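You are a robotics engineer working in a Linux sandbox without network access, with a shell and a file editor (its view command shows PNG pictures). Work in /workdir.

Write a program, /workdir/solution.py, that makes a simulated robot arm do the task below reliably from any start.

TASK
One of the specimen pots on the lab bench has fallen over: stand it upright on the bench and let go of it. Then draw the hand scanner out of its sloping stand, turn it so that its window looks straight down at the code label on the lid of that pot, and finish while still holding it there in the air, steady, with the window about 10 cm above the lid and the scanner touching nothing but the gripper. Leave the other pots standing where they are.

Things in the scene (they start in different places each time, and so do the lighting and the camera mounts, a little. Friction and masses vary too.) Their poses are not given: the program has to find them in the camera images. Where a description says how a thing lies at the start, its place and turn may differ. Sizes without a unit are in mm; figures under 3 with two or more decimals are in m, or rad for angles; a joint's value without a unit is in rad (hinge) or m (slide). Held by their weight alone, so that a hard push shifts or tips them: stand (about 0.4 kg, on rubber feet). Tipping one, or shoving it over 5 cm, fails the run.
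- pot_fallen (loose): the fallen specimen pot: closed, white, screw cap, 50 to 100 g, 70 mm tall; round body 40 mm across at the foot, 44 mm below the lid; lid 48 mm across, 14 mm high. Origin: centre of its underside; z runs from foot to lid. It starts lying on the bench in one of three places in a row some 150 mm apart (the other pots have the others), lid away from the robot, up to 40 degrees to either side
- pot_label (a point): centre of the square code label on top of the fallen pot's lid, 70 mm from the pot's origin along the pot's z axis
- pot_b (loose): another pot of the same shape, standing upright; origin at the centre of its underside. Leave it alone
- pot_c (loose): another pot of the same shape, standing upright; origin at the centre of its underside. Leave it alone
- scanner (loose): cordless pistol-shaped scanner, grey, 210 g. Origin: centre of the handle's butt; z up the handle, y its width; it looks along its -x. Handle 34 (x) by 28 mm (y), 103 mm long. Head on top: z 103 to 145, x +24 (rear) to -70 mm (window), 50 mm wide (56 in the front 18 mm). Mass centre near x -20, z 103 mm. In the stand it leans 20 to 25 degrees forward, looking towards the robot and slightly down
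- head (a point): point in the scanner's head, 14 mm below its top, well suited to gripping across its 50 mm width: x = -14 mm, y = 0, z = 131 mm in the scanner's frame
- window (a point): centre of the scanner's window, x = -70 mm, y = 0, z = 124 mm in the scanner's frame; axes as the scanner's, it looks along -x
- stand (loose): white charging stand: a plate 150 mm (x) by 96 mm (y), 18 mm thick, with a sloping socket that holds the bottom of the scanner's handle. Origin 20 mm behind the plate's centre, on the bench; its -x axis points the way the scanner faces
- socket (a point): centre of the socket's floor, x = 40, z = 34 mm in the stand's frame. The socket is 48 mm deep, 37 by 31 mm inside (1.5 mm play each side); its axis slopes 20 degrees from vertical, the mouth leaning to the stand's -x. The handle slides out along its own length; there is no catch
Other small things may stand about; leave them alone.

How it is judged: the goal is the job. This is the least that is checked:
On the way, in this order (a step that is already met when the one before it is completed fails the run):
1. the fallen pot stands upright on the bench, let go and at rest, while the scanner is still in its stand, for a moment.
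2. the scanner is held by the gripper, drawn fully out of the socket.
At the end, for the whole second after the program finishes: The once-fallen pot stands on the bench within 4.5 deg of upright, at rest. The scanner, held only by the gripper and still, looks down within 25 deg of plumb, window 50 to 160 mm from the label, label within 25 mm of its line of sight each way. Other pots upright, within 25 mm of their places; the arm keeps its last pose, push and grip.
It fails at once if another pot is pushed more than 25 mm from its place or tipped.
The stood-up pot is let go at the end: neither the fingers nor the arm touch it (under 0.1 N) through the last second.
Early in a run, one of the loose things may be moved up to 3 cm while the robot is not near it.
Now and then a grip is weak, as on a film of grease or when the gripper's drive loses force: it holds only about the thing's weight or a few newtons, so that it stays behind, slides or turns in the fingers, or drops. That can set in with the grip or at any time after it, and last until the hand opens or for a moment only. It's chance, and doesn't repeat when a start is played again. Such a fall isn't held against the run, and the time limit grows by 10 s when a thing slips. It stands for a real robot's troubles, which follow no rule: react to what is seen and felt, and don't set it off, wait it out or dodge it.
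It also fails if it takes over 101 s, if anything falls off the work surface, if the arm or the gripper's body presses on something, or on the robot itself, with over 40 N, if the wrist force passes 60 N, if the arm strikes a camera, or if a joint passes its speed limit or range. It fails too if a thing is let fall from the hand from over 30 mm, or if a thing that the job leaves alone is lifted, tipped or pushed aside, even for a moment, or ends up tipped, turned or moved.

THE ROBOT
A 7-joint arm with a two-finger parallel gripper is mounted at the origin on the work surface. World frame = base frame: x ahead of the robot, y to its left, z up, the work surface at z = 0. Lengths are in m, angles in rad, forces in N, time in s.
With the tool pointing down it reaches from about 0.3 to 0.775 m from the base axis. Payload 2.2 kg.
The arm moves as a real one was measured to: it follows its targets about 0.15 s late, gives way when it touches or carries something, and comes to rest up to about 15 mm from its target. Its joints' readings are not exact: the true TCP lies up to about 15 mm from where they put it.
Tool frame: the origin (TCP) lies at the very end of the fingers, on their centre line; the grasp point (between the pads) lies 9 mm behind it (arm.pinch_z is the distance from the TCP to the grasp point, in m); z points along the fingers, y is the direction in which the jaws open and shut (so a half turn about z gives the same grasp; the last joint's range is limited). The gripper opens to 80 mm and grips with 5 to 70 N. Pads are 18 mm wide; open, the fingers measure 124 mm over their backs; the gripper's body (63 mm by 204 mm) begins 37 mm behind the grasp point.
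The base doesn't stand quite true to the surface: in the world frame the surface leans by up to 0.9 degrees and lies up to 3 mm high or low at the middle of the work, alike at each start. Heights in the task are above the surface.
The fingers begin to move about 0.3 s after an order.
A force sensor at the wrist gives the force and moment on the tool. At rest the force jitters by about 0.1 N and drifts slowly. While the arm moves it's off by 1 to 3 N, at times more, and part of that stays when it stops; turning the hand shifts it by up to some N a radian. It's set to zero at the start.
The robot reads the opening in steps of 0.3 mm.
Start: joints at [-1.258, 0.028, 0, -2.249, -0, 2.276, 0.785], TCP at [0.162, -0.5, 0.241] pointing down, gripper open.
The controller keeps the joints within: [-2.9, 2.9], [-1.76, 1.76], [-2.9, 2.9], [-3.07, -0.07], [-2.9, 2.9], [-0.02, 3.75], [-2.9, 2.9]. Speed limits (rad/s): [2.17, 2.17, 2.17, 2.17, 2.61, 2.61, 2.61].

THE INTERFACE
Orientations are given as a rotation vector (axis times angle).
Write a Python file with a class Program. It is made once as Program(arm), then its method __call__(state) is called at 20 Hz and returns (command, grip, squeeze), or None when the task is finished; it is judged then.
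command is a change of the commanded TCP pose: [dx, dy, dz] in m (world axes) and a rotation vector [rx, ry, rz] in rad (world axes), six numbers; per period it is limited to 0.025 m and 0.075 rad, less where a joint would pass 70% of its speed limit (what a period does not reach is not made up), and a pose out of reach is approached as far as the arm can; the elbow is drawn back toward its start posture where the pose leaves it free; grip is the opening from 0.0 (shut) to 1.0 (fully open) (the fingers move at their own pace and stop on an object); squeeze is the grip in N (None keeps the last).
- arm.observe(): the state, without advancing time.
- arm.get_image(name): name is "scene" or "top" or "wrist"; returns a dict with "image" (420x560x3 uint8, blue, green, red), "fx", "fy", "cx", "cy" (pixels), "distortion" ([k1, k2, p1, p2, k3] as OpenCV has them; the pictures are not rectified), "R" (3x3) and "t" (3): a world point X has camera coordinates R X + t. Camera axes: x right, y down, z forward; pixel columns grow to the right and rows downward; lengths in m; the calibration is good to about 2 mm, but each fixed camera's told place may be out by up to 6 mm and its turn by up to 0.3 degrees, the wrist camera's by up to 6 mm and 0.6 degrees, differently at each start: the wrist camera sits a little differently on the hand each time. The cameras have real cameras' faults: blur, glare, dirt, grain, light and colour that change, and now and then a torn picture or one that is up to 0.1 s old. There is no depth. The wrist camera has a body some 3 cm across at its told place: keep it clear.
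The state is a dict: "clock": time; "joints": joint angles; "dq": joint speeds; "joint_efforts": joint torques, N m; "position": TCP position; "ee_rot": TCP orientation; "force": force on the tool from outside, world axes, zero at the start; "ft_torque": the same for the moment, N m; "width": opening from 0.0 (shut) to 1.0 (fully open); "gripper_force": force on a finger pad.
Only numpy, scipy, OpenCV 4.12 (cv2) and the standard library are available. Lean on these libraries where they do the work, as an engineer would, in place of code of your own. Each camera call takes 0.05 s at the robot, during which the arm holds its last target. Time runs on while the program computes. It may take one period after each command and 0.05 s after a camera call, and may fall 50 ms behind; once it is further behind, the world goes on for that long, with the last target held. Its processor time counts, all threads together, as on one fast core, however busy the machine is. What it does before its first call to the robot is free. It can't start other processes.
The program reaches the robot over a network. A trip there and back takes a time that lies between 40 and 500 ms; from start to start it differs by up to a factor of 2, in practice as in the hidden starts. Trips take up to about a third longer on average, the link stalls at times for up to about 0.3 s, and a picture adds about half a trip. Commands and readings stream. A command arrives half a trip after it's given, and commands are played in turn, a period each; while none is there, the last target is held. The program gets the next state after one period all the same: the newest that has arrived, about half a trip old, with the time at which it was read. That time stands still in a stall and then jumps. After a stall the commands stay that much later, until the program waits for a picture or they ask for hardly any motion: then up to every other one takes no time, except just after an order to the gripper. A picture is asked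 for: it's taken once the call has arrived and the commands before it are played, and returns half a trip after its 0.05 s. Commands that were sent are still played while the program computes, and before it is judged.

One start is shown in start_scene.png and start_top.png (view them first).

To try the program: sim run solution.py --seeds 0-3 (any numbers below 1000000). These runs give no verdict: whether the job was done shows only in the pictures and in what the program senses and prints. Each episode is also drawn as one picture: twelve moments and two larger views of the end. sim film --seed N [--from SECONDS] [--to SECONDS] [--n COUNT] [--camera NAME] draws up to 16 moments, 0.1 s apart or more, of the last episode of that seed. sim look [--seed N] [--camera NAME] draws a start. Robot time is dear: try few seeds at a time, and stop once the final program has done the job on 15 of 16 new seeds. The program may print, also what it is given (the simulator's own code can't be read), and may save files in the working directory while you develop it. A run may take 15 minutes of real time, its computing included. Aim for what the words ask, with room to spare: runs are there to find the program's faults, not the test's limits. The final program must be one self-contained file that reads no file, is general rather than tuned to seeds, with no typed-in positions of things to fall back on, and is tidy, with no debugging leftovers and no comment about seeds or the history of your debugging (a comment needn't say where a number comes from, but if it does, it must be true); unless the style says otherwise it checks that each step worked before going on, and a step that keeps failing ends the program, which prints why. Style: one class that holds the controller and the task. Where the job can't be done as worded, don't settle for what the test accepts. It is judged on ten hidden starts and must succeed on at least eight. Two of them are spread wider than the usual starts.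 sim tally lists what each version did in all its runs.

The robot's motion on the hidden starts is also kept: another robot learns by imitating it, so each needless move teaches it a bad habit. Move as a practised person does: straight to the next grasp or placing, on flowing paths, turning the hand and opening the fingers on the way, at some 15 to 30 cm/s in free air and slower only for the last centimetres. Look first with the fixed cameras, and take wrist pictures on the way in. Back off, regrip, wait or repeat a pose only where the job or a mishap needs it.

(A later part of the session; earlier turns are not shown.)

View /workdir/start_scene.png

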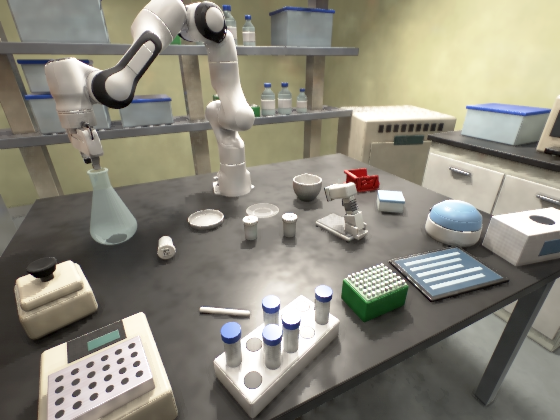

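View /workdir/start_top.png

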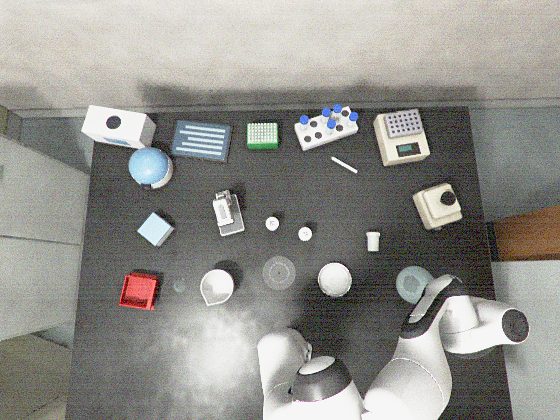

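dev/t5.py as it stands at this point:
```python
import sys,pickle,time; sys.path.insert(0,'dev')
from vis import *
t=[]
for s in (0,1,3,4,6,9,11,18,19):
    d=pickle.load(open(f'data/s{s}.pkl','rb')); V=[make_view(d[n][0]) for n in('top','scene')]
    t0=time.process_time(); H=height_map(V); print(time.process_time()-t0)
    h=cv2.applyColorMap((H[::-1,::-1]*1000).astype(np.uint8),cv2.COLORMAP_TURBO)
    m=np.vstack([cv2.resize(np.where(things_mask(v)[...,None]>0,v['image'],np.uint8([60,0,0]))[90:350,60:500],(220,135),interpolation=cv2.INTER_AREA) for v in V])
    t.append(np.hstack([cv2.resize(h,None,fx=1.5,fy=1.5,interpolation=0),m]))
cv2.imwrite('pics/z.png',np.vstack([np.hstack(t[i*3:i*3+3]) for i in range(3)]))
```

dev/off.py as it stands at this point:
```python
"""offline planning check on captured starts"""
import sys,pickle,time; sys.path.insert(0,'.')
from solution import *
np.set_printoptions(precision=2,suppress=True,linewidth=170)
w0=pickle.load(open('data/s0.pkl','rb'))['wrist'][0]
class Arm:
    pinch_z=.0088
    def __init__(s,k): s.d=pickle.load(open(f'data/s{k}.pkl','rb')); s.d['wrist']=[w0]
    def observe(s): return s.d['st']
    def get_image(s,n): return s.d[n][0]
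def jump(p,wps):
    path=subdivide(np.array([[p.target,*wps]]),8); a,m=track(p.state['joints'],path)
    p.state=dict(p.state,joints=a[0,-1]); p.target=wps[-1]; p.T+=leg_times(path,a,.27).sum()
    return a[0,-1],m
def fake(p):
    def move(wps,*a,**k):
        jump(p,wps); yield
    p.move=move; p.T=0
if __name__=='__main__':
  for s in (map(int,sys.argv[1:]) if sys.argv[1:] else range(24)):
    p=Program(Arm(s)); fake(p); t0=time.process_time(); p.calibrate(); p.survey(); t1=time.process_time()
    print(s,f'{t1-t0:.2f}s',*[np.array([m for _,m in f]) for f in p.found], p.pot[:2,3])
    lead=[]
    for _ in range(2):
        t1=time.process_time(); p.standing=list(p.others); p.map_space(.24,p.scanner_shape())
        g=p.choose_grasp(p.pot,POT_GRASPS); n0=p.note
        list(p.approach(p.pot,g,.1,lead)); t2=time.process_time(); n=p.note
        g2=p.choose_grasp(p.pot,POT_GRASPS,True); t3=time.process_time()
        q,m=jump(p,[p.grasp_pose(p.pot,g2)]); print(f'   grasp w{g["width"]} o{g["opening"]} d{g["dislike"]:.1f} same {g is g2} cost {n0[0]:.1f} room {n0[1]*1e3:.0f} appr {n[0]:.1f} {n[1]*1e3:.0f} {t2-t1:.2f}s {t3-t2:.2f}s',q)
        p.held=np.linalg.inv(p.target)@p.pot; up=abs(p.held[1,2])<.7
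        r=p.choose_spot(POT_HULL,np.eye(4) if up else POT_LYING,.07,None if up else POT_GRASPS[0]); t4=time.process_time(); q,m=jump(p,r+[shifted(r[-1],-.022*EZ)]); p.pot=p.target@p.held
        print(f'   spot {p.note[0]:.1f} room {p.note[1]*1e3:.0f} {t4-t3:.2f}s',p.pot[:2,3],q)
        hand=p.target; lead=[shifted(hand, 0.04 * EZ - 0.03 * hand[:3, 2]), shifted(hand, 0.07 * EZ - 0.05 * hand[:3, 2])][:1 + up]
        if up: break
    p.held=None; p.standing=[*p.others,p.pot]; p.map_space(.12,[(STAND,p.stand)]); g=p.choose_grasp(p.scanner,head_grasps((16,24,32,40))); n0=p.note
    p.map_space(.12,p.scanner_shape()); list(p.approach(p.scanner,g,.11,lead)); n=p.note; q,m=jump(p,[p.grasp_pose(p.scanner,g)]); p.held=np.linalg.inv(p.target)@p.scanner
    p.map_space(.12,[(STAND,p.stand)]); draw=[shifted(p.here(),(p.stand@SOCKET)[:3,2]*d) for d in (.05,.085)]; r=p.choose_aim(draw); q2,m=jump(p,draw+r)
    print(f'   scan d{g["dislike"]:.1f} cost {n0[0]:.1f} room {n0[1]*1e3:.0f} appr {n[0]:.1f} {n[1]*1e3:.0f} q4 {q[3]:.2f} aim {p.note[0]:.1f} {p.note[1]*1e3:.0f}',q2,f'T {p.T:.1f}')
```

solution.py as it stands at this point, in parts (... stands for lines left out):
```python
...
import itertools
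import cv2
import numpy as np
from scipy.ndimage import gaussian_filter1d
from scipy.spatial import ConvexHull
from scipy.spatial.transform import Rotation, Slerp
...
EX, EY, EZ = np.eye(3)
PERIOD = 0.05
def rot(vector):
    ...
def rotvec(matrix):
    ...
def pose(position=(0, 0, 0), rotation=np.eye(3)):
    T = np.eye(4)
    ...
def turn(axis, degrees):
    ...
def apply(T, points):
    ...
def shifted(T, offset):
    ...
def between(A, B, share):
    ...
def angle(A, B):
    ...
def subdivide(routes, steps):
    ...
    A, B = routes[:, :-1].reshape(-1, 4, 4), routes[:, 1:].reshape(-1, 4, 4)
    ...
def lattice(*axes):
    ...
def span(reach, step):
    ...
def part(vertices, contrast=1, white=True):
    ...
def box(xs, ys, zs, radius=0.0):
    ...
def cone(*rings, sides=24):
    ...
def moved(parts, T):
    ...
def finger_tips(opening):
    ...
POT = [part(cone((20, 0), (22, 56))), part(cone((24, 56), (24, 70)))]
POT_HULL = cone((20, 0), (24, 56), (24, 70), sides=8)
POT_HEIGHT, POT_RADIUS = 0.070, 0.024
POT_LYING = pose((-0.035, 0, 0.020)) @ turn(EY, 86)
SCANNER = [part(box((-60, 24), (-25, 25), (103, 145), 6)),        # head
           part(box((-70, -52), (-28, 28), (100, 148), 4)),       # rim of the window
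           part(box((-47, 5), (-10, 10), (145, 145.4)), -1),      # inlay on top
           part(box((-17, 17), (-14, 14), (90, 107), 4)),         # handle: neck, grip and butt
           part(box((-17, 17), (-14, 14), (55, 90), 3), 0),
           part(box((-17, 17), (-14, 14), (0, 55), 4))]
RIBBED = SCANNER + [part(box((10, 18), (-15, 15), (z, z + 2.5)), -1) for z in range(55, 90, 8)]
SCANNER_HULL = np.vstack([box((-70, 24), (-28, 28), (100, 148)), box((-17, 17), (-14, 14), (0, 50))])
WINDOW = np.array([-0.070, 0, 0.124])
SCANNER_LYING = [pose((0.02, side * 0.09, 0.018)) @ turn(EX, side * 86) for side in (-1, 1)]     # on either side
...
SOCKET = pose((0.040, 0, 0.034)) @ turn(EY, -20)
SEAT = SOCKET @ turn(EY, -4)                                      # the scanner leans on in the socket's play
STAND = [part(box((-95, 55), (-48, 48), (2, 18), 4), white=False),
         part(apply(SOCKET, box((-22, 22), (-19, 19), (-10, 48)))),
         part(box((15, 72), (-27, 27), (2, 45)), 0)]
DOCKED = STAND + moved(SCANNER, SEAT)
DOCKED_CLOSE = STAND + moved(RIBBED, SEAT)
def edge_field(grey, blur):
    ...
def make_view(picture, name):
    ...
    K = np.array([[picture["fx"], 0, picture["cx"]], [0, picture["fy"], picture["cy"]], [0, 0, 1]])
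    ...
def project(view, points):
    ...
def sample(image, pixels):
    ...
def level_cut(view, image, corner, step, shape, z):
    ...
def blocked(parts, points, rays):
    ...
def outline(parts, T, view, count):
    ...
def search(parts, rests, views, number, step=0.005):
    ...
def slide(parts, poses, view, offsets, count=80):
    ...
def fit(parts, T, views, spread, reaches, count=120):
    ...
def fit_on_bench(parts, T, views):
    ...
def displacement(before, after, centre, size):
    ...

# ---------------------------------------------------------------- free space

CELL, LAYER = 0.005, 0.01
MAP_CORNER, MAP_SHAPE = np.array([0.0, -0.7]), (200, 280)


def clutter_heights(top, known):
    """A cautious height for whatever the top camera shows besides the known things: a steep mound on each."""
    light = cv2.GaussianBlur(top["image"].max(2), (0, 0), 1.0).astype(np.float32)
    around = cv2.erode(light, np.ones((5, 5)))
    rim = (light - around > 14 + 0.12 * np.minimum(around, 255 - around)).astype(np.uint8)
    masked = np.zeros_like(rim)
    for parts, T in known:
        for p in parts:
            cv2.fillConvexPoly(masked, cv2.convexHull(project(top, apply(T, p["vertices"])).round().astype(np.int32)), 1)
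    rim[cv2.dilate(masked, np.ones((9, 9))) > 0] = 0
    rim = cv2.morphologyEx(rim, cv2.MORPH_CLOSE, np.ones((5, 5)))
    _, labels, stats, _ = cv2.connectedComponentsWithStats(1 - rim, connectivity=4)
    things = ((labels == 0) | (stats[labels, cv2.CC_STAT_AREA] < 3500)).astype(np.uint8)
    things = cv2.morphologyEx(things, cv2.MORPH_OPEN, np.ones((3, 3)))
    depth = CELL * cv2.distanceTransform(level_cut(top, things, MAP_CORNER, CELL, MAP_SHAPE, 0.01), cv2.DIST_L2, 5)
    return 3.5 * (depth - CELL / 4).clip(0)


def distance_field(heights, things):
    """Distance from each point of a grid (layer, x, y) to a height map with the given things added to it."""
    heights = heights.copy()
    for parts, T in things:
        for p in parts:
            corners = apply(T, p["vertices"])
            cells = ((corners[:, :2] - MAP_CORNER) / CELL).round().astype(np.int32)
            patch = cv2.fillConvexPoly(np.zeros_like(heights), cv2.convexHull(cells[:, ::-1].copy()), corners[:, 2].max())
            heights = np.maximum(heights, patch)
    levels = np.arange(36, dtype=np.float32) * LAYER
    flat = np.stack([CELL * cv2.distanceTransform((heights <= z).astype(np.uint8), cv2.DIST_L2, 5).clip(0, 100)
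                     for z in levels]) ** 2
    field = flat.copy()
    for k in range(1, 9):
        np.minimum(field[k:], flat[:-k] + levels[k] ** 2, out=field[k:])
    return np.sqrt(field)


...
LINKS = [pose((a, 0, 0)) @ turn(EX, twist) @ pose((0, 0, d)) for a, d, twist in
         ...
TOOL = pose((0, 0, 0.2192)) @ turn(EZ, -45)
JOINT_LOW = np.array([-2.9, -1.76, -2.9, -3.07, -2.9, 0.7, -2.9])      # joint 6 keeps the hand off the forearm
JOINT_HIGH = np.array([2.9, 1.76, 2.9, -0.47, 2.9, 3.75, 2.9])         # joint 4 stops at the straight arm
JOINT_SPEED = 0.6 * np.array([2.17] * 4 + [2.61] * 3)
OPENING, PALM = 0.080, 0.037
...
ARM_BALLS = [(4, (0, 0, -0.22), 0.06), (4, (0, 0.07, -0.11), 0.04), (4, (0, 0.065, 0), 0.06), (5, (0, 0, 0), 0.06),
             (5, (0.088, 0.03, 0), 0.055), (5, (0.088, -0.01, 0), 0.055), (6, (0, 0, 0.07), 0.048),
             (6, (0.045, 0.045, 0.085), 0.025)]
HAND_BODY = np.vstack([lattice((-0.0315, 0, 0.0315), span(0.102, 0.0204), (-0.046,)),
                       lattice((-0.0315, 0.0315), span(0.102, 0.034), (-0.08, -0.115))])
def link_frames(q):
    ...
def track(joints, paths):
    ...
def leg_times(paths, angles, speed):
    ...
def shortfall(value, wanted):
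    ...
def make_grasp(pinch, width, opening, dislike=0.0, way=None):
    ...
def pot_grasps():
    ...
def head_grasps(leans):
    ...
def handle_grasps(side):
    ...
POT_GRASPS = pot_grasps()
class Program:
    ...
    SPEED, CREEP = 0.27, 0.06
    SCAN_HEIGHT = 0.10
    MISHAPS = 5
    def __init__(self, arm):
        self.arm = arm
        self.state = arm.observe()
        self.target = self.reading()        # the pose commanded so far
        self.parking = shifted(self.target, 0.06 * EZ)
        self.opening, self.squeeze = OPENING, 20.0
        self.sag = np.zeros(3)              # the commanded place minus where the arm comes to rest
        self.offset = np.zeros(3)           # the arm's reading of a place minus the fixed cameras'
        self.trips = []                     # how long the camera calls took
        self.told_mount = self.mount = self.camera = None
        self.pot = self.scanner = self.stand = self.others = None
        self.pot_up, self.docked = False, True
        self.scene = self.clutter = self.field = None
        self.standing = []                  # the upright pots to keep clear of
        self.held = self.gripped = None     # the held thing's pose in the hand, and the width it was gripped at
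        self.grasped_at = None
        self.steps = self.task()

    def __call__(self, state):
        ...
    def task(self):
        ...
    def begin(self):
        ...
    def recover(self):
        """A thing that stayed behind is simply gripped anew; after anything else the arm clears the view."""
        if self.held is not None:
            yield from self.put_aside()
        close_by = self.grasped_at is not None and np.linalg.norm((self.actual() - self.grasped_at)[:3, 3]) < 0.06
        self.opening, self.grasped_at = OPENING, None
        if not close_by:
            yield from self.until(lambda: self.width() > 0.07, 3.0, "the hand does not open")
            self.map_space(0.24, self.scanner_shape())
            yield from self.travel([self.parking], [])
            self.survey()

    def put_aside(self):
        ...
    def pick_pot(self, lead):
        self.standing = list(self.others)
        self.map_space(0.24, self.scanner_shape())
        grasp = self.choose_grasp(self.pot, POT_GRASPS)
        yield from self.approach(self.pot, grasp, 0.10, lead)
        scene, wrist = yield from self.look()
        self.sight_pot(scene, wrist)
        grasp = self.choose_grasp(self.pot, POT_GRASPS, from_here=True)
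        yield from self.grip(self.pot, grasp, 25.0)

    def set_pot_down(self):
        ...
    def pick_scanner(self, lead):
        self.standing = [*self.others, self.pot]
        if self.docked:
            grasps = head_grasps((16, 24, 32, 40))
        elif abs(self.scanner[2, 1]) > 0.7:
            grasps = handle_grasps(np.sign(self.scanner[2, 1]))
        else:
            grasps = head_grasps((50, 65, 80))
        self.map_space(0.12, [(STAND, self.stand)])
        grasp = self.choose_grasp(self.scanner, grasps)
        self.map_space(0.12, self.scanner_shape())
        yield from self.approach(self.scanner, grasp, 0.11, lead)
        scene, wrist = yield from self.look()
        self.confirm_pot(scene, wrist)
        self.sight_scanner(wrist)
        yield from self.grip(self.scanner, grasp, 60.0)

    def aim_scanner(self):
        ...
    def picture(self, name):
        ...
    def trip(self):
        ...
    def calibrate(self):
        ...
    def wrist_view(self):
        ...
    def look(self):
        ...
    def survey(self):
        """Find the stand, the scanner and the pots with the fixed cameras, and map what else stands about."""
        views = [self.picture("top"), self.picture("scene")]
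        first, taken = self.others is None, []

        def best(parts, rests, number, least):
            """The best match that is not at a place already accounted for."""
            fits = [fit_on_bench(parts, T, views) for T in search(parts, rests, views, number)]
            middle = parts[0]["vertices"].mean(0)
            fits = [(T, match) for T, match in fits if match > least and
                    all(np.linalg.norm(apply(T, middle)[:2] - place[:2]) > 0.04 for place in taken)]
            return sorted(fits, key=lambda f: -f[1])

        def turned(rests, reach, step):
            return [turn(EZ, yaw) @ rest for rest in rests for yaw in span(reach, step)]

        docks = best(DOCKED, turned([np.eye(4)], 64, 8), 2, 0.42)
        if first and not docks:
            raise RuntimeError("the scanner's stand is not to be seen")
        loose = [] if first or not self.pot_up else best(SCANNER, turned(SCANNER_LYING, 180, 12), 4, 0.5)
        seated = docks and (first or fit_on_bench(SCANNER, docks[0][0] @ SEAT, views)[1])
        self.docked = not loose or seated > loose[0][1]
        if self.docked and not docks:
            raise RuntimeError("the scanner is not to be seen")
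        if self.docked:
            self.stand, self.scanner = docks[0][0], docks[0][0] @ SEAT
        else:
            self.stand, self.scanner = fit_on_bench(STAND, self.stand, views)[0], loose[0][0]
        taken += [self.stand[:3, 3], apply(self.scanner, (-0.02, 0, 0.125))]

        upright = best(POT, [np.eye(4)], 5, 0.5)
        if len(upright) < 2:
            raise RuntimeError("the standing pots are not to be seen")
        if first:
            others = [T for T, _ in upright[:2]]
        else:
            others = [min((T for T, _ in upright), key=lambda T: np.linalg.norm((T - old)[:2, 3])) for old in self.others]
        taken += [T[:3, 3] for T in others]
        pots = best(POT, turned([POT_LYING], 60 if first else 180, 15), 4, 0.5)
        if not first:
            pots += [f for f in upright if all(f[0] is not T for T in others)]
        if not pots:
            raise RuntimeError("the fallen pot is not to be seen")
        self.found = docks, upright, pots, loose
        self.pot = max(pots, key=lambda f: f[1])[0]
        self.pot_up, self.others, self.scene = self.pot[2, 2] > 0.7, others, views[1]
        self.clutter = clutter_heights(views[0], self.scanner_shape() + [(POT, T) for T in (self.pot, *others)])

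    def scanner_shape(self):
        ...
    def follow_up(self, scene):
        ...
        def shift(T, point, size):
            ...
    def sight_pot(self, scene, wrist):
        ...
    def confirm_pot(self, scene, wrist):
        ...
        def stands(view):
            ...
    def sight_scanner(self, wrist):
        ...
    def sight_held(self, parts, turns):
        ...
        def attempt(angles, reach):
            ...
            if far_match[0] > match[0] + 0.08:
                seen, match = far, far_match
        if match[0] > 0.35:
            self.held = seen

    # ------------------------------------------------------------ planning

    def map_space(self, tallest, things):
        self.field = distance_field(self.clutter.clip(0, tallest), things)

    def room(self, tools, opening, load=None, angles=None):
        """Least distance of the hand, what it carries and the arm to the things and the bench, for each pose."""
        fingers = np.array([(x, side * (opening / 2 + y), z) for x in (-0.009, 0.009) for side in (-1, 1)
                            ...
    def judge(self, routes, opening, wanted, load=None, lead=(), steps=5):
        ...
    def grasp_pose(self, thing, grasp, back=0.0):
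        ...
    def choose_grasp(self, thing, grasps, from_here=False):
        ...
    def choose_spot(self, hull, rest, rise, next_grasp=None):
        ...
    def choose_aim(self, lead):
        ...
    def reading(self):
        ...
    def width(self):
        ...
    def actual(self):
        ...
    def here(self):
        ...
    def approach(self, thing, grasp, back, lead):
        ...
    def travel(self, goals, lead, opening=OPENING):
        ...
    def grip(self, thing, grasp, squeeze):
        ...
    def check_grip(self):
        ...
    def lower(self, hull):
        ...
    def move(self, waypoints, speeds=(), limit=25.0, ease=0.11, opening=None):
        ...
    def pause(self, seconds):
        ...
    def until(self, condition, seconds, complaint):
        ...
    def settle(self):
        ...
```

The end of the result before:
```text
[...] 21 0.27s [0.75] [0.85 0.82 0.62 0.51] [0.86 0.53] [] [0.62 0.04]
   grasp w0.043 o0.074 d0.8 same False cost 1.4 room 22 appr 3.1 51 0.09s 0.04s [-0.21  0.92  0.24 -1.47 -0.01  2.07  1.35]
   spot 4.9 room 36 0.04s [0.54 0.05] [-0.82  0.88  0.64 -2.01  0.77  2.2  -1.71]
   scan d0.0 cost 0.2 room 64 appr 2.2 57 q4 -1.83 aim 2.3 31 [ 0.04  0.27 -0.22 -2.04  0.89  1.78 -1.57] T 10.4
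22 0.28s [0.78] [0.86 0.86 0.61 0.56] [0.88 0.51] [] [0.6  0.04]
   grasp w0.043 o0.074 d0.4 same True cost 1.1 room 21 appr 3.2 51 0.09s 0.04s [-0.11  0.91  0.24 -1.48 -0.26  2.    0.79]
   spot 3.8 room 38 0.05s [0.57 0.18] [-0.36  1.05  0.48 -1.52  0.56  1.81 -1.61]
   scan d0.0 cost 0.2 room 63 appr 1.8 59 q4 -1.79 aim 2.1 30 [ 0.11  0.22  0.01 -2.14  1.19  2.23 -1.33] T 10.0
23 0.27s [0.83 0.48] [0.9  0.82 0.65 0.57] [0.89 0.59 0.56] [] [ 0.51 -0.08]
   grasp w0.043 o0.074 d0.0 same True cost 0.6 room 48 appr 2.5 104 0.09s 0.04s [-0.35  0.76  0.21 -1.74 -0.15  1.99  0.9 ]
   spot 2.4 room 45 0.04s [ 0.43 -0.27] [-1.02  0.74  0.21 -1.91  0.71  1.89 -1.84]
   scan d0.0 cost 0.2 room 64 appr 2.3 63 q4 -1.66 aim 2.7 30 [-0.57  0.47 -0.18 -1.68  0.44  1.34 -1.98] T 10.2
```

```bash
cd /workdir; cat > dev/t6.py <<'E'
import sys; sys.path.insert(0,'dev')
from off import *
t=[]
for s in range(24):
    p=Program(Arm(s)); p.survey(); top=make_view(p.arm.d['top'][0],'top')
    im=level_cut(top,top['image'],MAP_CORNER,CELL,MAP_SHAPE,.01)
    h=cv2.applyColorMap((p.clutter.clip(0,.25)*1000).astype(np.uint8),cv2.COLORMAP_TURBO)
    m=p.clutter>0; im[m]=im[m]*.45+h[m]*.55
    im=cv2.resize(im[::-1,::-1][30:,110:][:150,:160],None,fx=2,fy=2); cv2.putText(im,str(s),(5,20),0,.7,(0,0,255),2); t.append(im)
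cv2.imwrite('pics/z.png',np.vstack([np.hstack(t[i*6:i*6+6]) for i in range(4)]))
E
python3 dev/t6.py
```

View /workdir/pics/z.png

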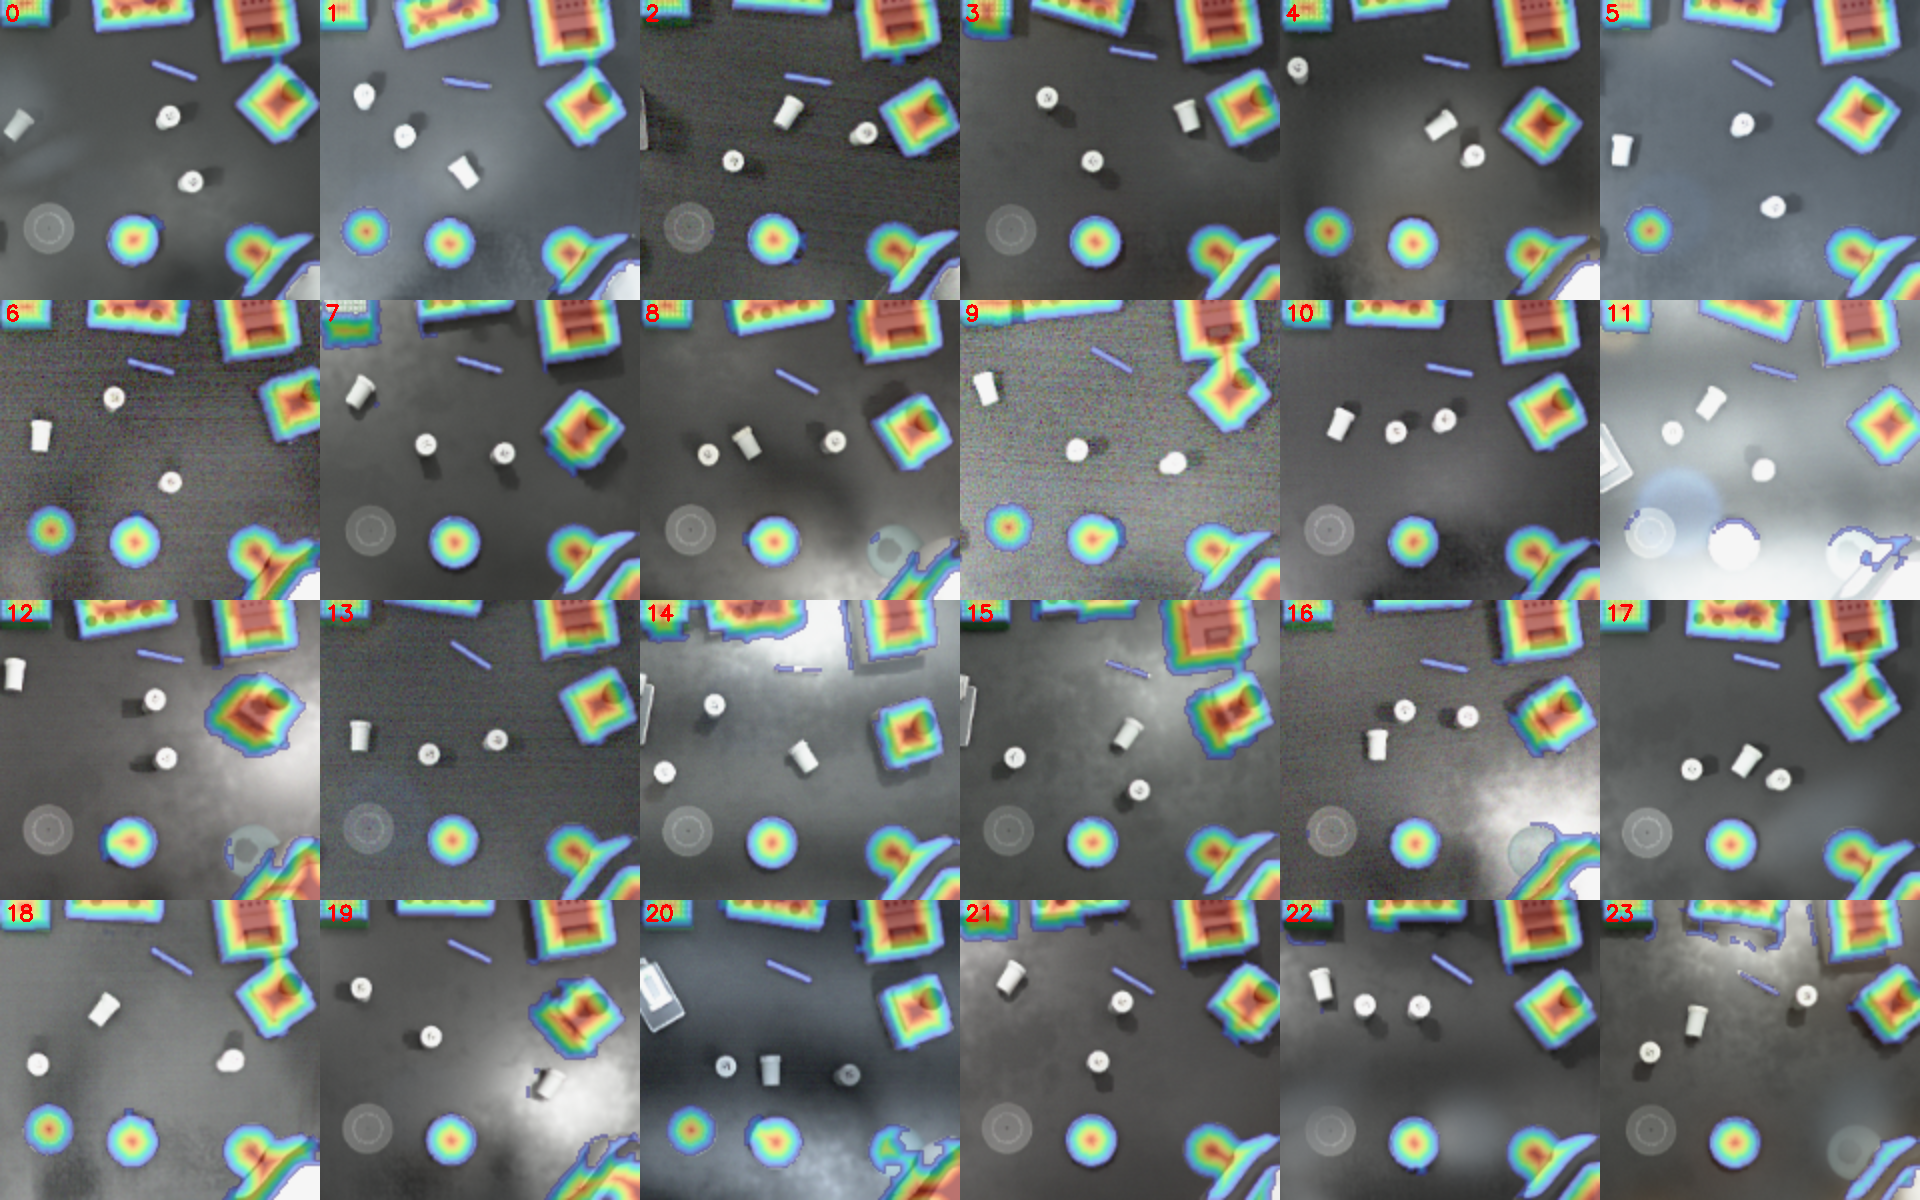

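```bash
cd /workdir; python3 - <<'E'
s=open('solution.py').read()
a=s.index("def clutter_heights"); b=s.index("def distance_field")
s=s[:a]+'''def filled(mask):
    """The mask with everything it encloses."""
    _, labels, stats, _ = cv2.connectedComponentsWithStats(1 - mask, connectivity=4)
    return ((labels == 0) | (stats[labels, cv2.CC_STAT_AREA] < 3500)).astype(np.uint8)


def clutter_heights(top, known, hand):
    """A cautious height for whatever the top camera shows besides the known things: a steep mound on each.
    The parked hand hides the bench below it, so that is taken to be filled nearly up to the fingers."""
    light = cv2.GaussianBlur(top["image"].max(2), (0, 0), 1.0).astype(np.float32)
    around = cv2.erode(light, np.ones((5, 5)))
    rims = (light - around > 14 + 0.12 * np.minimum(around, 255 - around)).astype(np.uint8)
    spared = np.zeros_like(rims)
    for parts, T in known:
        for p in parts:
            cv2.fillConvexPoly(spared, cv2.convexHull(project(top, apply(T, p["vertices"])).round().astype(np.int32)), 1)
    rims[cv2.dilate(spared, np.ones((9, 9))) > 0] = 0
    things = filled(cv2.morphologyEx(rims, cv2.MORPH_CLOSE, np.ones((5, 5))))
    bench = np.float32(1 - (things | spared))
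    shadow = np.uint8(light * cv2.blur(bench, (41, 41)) < 0.65 * cv2.blur(light * bench, (41, 41)))
    cores = cv2.morphologyEx(things & (1 - cv2.dilate(shadow, np.ones((7, 7)))), cv2.MORPH_OPEN, np.ones((3, 3)))
    things = filled(things & cv2.dilate(cores, np.ones((7, 7))))
    depth = CELL * cv2.distanceTransform(level_cut(top, things, MAP_CORNER, CELL, MAP_SHAPE, 0.01), cv2.DIST_L2, 5)
    places = MAP_CORNER + CELL * lattice(*map(np.arange, MAP_SHAPE))
    unseen = 3.5 * (0.15 - np.linalg.norm(places - hand[:2], axis=1)).reshape(MAP_SHAPE)
    return np.float32(np.maximum(np.minimum(3.5 * depth - CELL, 0.08 + depth), unseen.clip(0, 0.23)))


'''+s[b:]
s=s.replace("self.map_space(0.24, ","self.map_space(").replace("self.map_space(0.12, ","self.map_space(").replace("def map_space(self, tallest, things)","def map_space(self, things)").replace("self.clutter.clip(0, tallest)","self.clutter")
s=s.replace("        self.clutter = clutter_heights(views[0], self.scanner_shape() + [(POT, T) for T in (self.pot, *others)])","        known = self.scanner_shape() + [(POT, T) for T in (self.pot, *others)]\n        self.clutter = clutter_heights(views[0], known, self.parking[:3, 3])")
a=s.index("        upright = best(POT, [np.eye(4)], 5"); b=s.index("        known = self.scanner_shape()")
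s=s[:a]+'''        pots = best(POT, [np.eye(4)], 5, 0.5) + best(POT, turned([POT_LYING], 60 if first else 180, 15), 4, 0.5)
        self.found = docks, sorted(pots, key=lambda f: -f[1]), loose
        upright, lying = [], []
        for T, _ in sorted(pots, key=lambda f: -f[1]):
            middle, kind = apply(T, EZ * 0.035), upright if T[2, 2] > 0.7 else lying
            room_for_it = len(kind) < (1 if kind is lying else 2 if first else 3) and len(upright + lying) < 3
            if room_for_it and all(np.linalg.norm((middle - place)[:2]) > 0.04 for place in taken):
                kind.append(T)
                taken.append(middle)
        if len(upright + lying) < 3:
            raise RuntimeError("the three pots are not all to be seen")
        if not lying:
            upright.sort(key=lambda T: min(np.linalg.norm((T - old)[:2, 3]) for old in self.others))
        *others, self.pot = upright + lying
        self.pot_up, self.others, self.scene = not lying, others, views[1]
'''+s[b:]
open('solution.py','w').write(s)
E
sed -i 's/map_space(.24,/map_space(/g; s/map_space(.12,/map_space(/g' dev/off.py
OMP_NUM_THREADS=1 python3 dev/off.py | grep -v "scan d" | cut -c1-130; python3 dev/t6.py
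```

View /workdir/pics/z.png

```text
0 0.29s [0.63] [0.87 0.86 0.8  0.6  0.57 0.56 0.53] [] [0.5  0.12]
   grasp w0.043 o0.074 d0.0 same True cost 0.8 room 48 appr 3.3 50 0.10s 0.04s [-0.17  0.68  0.27 -1.94  0.2   2.23  1.39]
   spot 3.8 room 45 0.04s [0.57 0.06] [-0.53  0.71  0.42 -2.06  1.22  2.34 -1.79]
1 0.27s [0.61] [0.8  0.73 0.7  0.57 0.56 0.52] [] [ 0.39 -0.24]
   grasp w0.043 o0.074 d0.0 same True cost 0.4 room 34 appr 2.0 60 0.09s 0.04s [-0.52  0.51  0.15 -2.24 -0.7   2.33  0.36]
   spot 2.0 room 45 0.04s [ 0.39 -0.24] [-0.96  0.7   0.16 -1.97  0.55  1.8  -1.96]
2 0.27s [0.76 0.45] [0.87 0.86 0.86 0.63 0.63 0.6  0.57 0.55] [] [ 0.53 -0.2 ]
   grasp w0.043 o0.074 d0.4 same True cost 1.2 room 18 appr 2.2 60 0.09s 0.04s [-0.53  0.82  0.16 -1.64 -0.08  2.1   0.99]
   spot 4.2 room 38 0.04s [ 0.63 -0.06] [-0.84  0.99  0.57 -1.72  0.82  2.16 -1.6 ]
3 0.26s [0.72] [0.88 0.88 0.85 0.63 0.63 0.61] [] [ 0.52 -0.43]
   grasp w0.048 o0.074 d1.5 same False cost 9.5 room 5 appr 1.9 57 0.08s 0.04s [-1.12  0.96  0.55 -1.58 -0.58  2.41 -1.48]
   spot 1.1 room 53 0.05s [ 0.51 -0.31] [-0.69  0.7   0.13 -1.93 -0.18  2.68 -0.69]
   grasp w0.043 o0.074 d0.0 same True cost 0.3 room 47 appr 1.3 78 0.08s 0.04s [-0.5   0.99 -0.07 -1.28  0.05  1.78  0.74]
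   spot 2.4 room 45 0.04s [ 0.42 -0.29] [-1.07  0.76  0.22 -1.88  0.67  1.87 -1.84]
4 0.27s [0.76 0.5 ] [0.82 0.75 0.7  0.63 0.59 0.52 0.51] [] [ 0.51 -0.22]
   grasp w0.048 o0.074 d1.5 same True cost 3.7 room 13 appr 2.0 59 0.08s 0.04s [-0.58  0.94  0.13 -1.4  -0.05  1.81  1.31]
   spot 4.6 room 42 0.04s [ 0.5 -0.1] [-0.92  0.53  0.48 -2.32  1.49  2.39 -1.94]
5 0.27s [0.59] [0.85 0.85 0.83 0.6  0.58 0.57 0.51] [] [0.43 0.1 ]
   grasp w0.043 o0.074 d0.0 same True cost 0.8 room 41 appr 3.2 50 0.09s 0.04s [-0.14  0.61  0.29 -2.06 -0.05  2.17  1.09]
   spot 2.6 room 41 0.04s [0.45 0.  ] [-0.49  0.56  0.18 -2.26  1.01  2.07 -1.97]
6 0.26s [0.69 0.43] [0.83 0.68 0.67 0.56 0.55 0.54 0.54 0.53] [] [0.47 0.05]
   grasp w0.043 o0.074 d0.0 same True cost 0.7 room 48 appr 3.0 50 0.09s 0.04s [-0.19  0.68  0.26 -1.92 -0.11  2.09  1.01]
   spot 2.9 room 45 0.04s [0.48 0.05] [-0.48  0.6   0.29 -2.22  1.06  2.15 -1.91]
7 0.27s [0.79] [0.88 0.87 0.86 0.59 0.57 0.56 0.54 0.54] [] [0.58 0.07]
   grasp w0.043 o0.074 d0.0 same True cost 0.7 room 48 appr 3.2 50 0.09s 0.04s [-0.19  0.9   0.24 -1.51  0.09  1.98  1.33]
   spot 3.6 room 45 0.04s [0.66 0.03] [-0.56  1.01  0.48 -1.55  0.68  2.1  -1.49]
8 0.27s [0.81] [0.87 0.86 0.83 0.61 0.61 0.58 0.54 0.52] [] [ 0.46 -0.14]
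   grasp w0.07 o0.08 d6.0 same True cost 6.4 room 45 appr 2.4 60 0.09s 0.04s [-0.44  0.47  0.17 -2.38 -0.1   2.9   1.6 ]
   spot 0.9 room 45 0.06s [ 0.59 -0.03] [-0.07  0.69  0.02 -1.93 -0.02  2.69  2.32]
   grasp w0.043 o0.074 d0.0 same True cost 0.4 room 48 appr 1.4 70 0.09s 0.04s [-0.12  1.    0.11 -1.28 -0.11  1.78  0.8 ]
   spot 2.7 room 45 0.04s [ 0.53 -0.11] [-0.62  0.95  0.27 -1.5   0.35  1.59 -1.84]
9 0.28s [0.53] [0.82 0.82 0.76 0.63 0.6  0.57 0.56] [] [0.58 0.07]
   grasp w0.043 o0.074 d0.0 same True cost 0.7 room 41 appr 3.3 53 0.09s 0.04s [-0.03  0.98  0.25 -1.34 -0.28  1.8   0.77]
   spot 2.8 room 45 0.04s [ 0.6  -0.03] [-0.5   1.09  0.33 -1.28  0.39  1.57 -1.69]
10 0.28s [0.64] [0.84 0.8  0.76 0.6  0.6  0.59 0.56] [] [0.5  0.01]
   grasp w0.043 o0.074 d0.7 same True cost 2.4 room 16 appr 3.0 59 0.09s 0.04s [-0.23  0.75  0.24 -1.77 -0.13  1.98  1.35]
   spot 4.4 room 45 0.04s [0.44 0.09] [-0.43  0.47  0.35 -2.5   1.78  2.33 -2.16]
11 0.29s [0.69] [0.83 0.8  0.71 0.64 0.6  0.57 0.53 0.51] [] [ 0.56 -0.11]
   grasp w0.043 o0.074 d0.0 same True cost 0.5 room 32 appr 2.5 60 0.09s 0.04s [-0.42  0.88  0.19 -1.51  0.01  1.92  1.12]
   spot 3.5 room 45 0.05s [ 0.65 -0.1 ] [-0.76  0.99  0.48 -1.6   0.74  2.15 -1.5 ]
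12 0.29s [0.79 0.59] [0.88 0.85 0.82 0.66 0.66 0.63 0.6 ] [] [0.62 0.11]
   grasp w0.043 o0.074 d0.4 same True cost 1.1 room 24 appr 3.5 52 0.11s 0.05s [-0.03  1.01  0.24 -1.28 -0.14  1.93  1.08]
   spot 4.1 room 38 0.05s [0.62 0.11] [-0.5   1.08  0.53 -1.5   0.61  1.91 -1.55]
13 0.28s [0.68 0.5 ] [0.86 0.84 0.84 0.62 0.59 0.58 0.58 0.51] [] [0.47 0.05]
   grasp w0.043 o0.074 d0.0 same True cost 0.7 room 48 appr 3.0 50 0.09s 0.04s [-0.18  0.67  0.26 -1.93 -0.12  2.09  1.  ]
   spot 3.0 room 45 0.04s [0.47 0.1 ] [-0.39  0.71  0.32 -2.01  0.63  1.94 -1.85]
14 0.28s [0.79 0.62] [0.88 0.87 0.86 0.59 0.57 0.57] [] [ 0.43 -0.28]
   grasp w0.043 o0.074 d0.0 same True cost 0.4 room 48 appr 2.0 60 0.09s 0.04s [-0.55  0.61  0.14 -2.04 -0.66  2.26  0.28]
   spot 2.2 room 45 0.04s [ 0.41 -0.2 ] [-0.89  0.74  0.23 -1.91  0.4   1.75 -1.96]
15 0.27s [0.82 0.59] [0.89 0.86 0.84 0.63 0.6  0.57 0.57 0.55] [] [ 0.48 -0.25]
   grasp w0.043 o0.074 d0.0 same True cost 0.4 room 40 appr 1.9 60 0.09s 0.04s [-0.62  0.83  0.14 -1.59 -0.08  1.93  0.9 ]
   spot 3.1 room 43 0.04s [ 0.54 -0.2 ] [-0.89  0.91  0.35 -1.63  0.54  1.82 -1.7 ]
16 0.28s [0.77] [0.81 0.79 0.76 0.6  0.59 0.58 0.55] [] [ 0.45 -0.09]
   grasp w0.043 o0.074 d1.5 same True cost 5.0 room 11 appr 2.6 60 0.09s 0.04s [-0.35  0.53  0.19 -2.21 -0.53  2.48  1.1 ]
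   spot 4.1 room 31 0.04s [ 0.38 -0.24] [-1.05  0.89  0.22 -1.77  0.51  1.51 -1.95]
17 0.28s [0.65] [0.88 0.87 0.86 0.62 0.6  0.58 0.56] [] [ 0.42 -0.2 ]
   grasp w0.048 o0.074 d1.5 same True cost 2.7 room 16 appr 1.9 57 0.09s 0.04s [-0.58  0.71  0.15 -1.84 -0.2   2.02  1.14]
   spot 4.0 room 33 0.04s [ 0.55 -0.14] [-0.85  0.76  0.38 -1.87  0.78  2.03 -1.68]
18 0.28s [0.63] [0.8  0.79 0.75 0.55 0.54 0.53] [] [ 0.54 -0.09]
   grasp w0.043 o0.074 d0.0 same True cost 0.5 room 48 appr 2.5 60 0.09s 0.04s [-0.42  0.82  0.19 -1.63  0.06  2.    1.17]
   spot 3.0 room 45 0.04s [ 0.49 -0.15] [-0.89  0.69  0.31 -2.06  0.87  2.08 -1.82]
19 0.28s [0.82 0.45] [0.88 0.86 0.67 0.62 0.59 0.57 0.56 0.53] [] [ 0.36 -0.41]
   grasp w0.043 o0.074 d0.8 same True cost 2.5 room 14 appr 1.6 52 0.09s 0.04s [-0.89  0.68  0.07 -1.9  -0.14  2.37  0.63]
   spot 4.1 room 31 0.04s [ 0.49 -0.23] [-1.12  0.96  0.39 -1.73  0.73  1.75 -1.77]
20 0.30s [0.75] [0.85 0.84 0.77 0.63 0.59 0.56 0.55] [] [ 0.39 -0.18]
   grasp w0.048 o0.074 d1.5 same True cost 3.1 room 15 appr 2.0 60 0.09s 0.04s [-0.55  0.62  0.19 -2.01 -0.17  2.1   0.44]
   spot 2.1 room 43 0.04s [ 0.48 -0.17] [-0.82  0.54  0.2  -2.22  1.23  2.15 -1.87]
21 0.27s [0.75] [0.86 0.85 0.82 0.62 0.56 0.53 0.51] [] [0.62 0.04]
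   grasp w0.043 o0.074 d0.0 same True cost 0.6 room 41 appr 3.1 50 0.09s 0.04s [-0.2   1.    0.22 -1.3   0.06  1.87  1.3 ]
   spot 3.8 room 45 0.04s [0.62 0.04] [-0.61  0.92  0.5  -1.74  0.72  2.16 -1.56]
22 0.27s [0.78] [0.88 0.86 0.86 0.62 0.61 0.61 0.56 0.51] [] [0.6  0.04]
   grasp w0.043 o0.074 d0.0 same True cost 0.7 room 44 appr 3.2 52 0.09s 0.04s [-0.07  1.01  0.23 -1.27 -0.26  1.77  0.77]
   spot 3.4 room 43 0.04s [0.55 0.14] [-0.38  0.91  0.44 -1.7   0.52  1.91 -1.65]
23 0.28s [0.83 0.48] [0.9  0.89 0.82 0.65 0.6  0.59 0.57 0.56] [] [ 0.51 -0.08]
   grasp w0.043 o0.074 d0.0 same True cost 0.6 room 48 appr 2.6 60 0.08s 0.04s [-0.35  0.77  0.21 -1.74 -0.15  1.99  0.9 ]
   spot 2.6 room 45 0.04s [ 0.45 -0.16] [-0.86  0.71  0.25 -1.99  0.65  1.9  -1.88]
```

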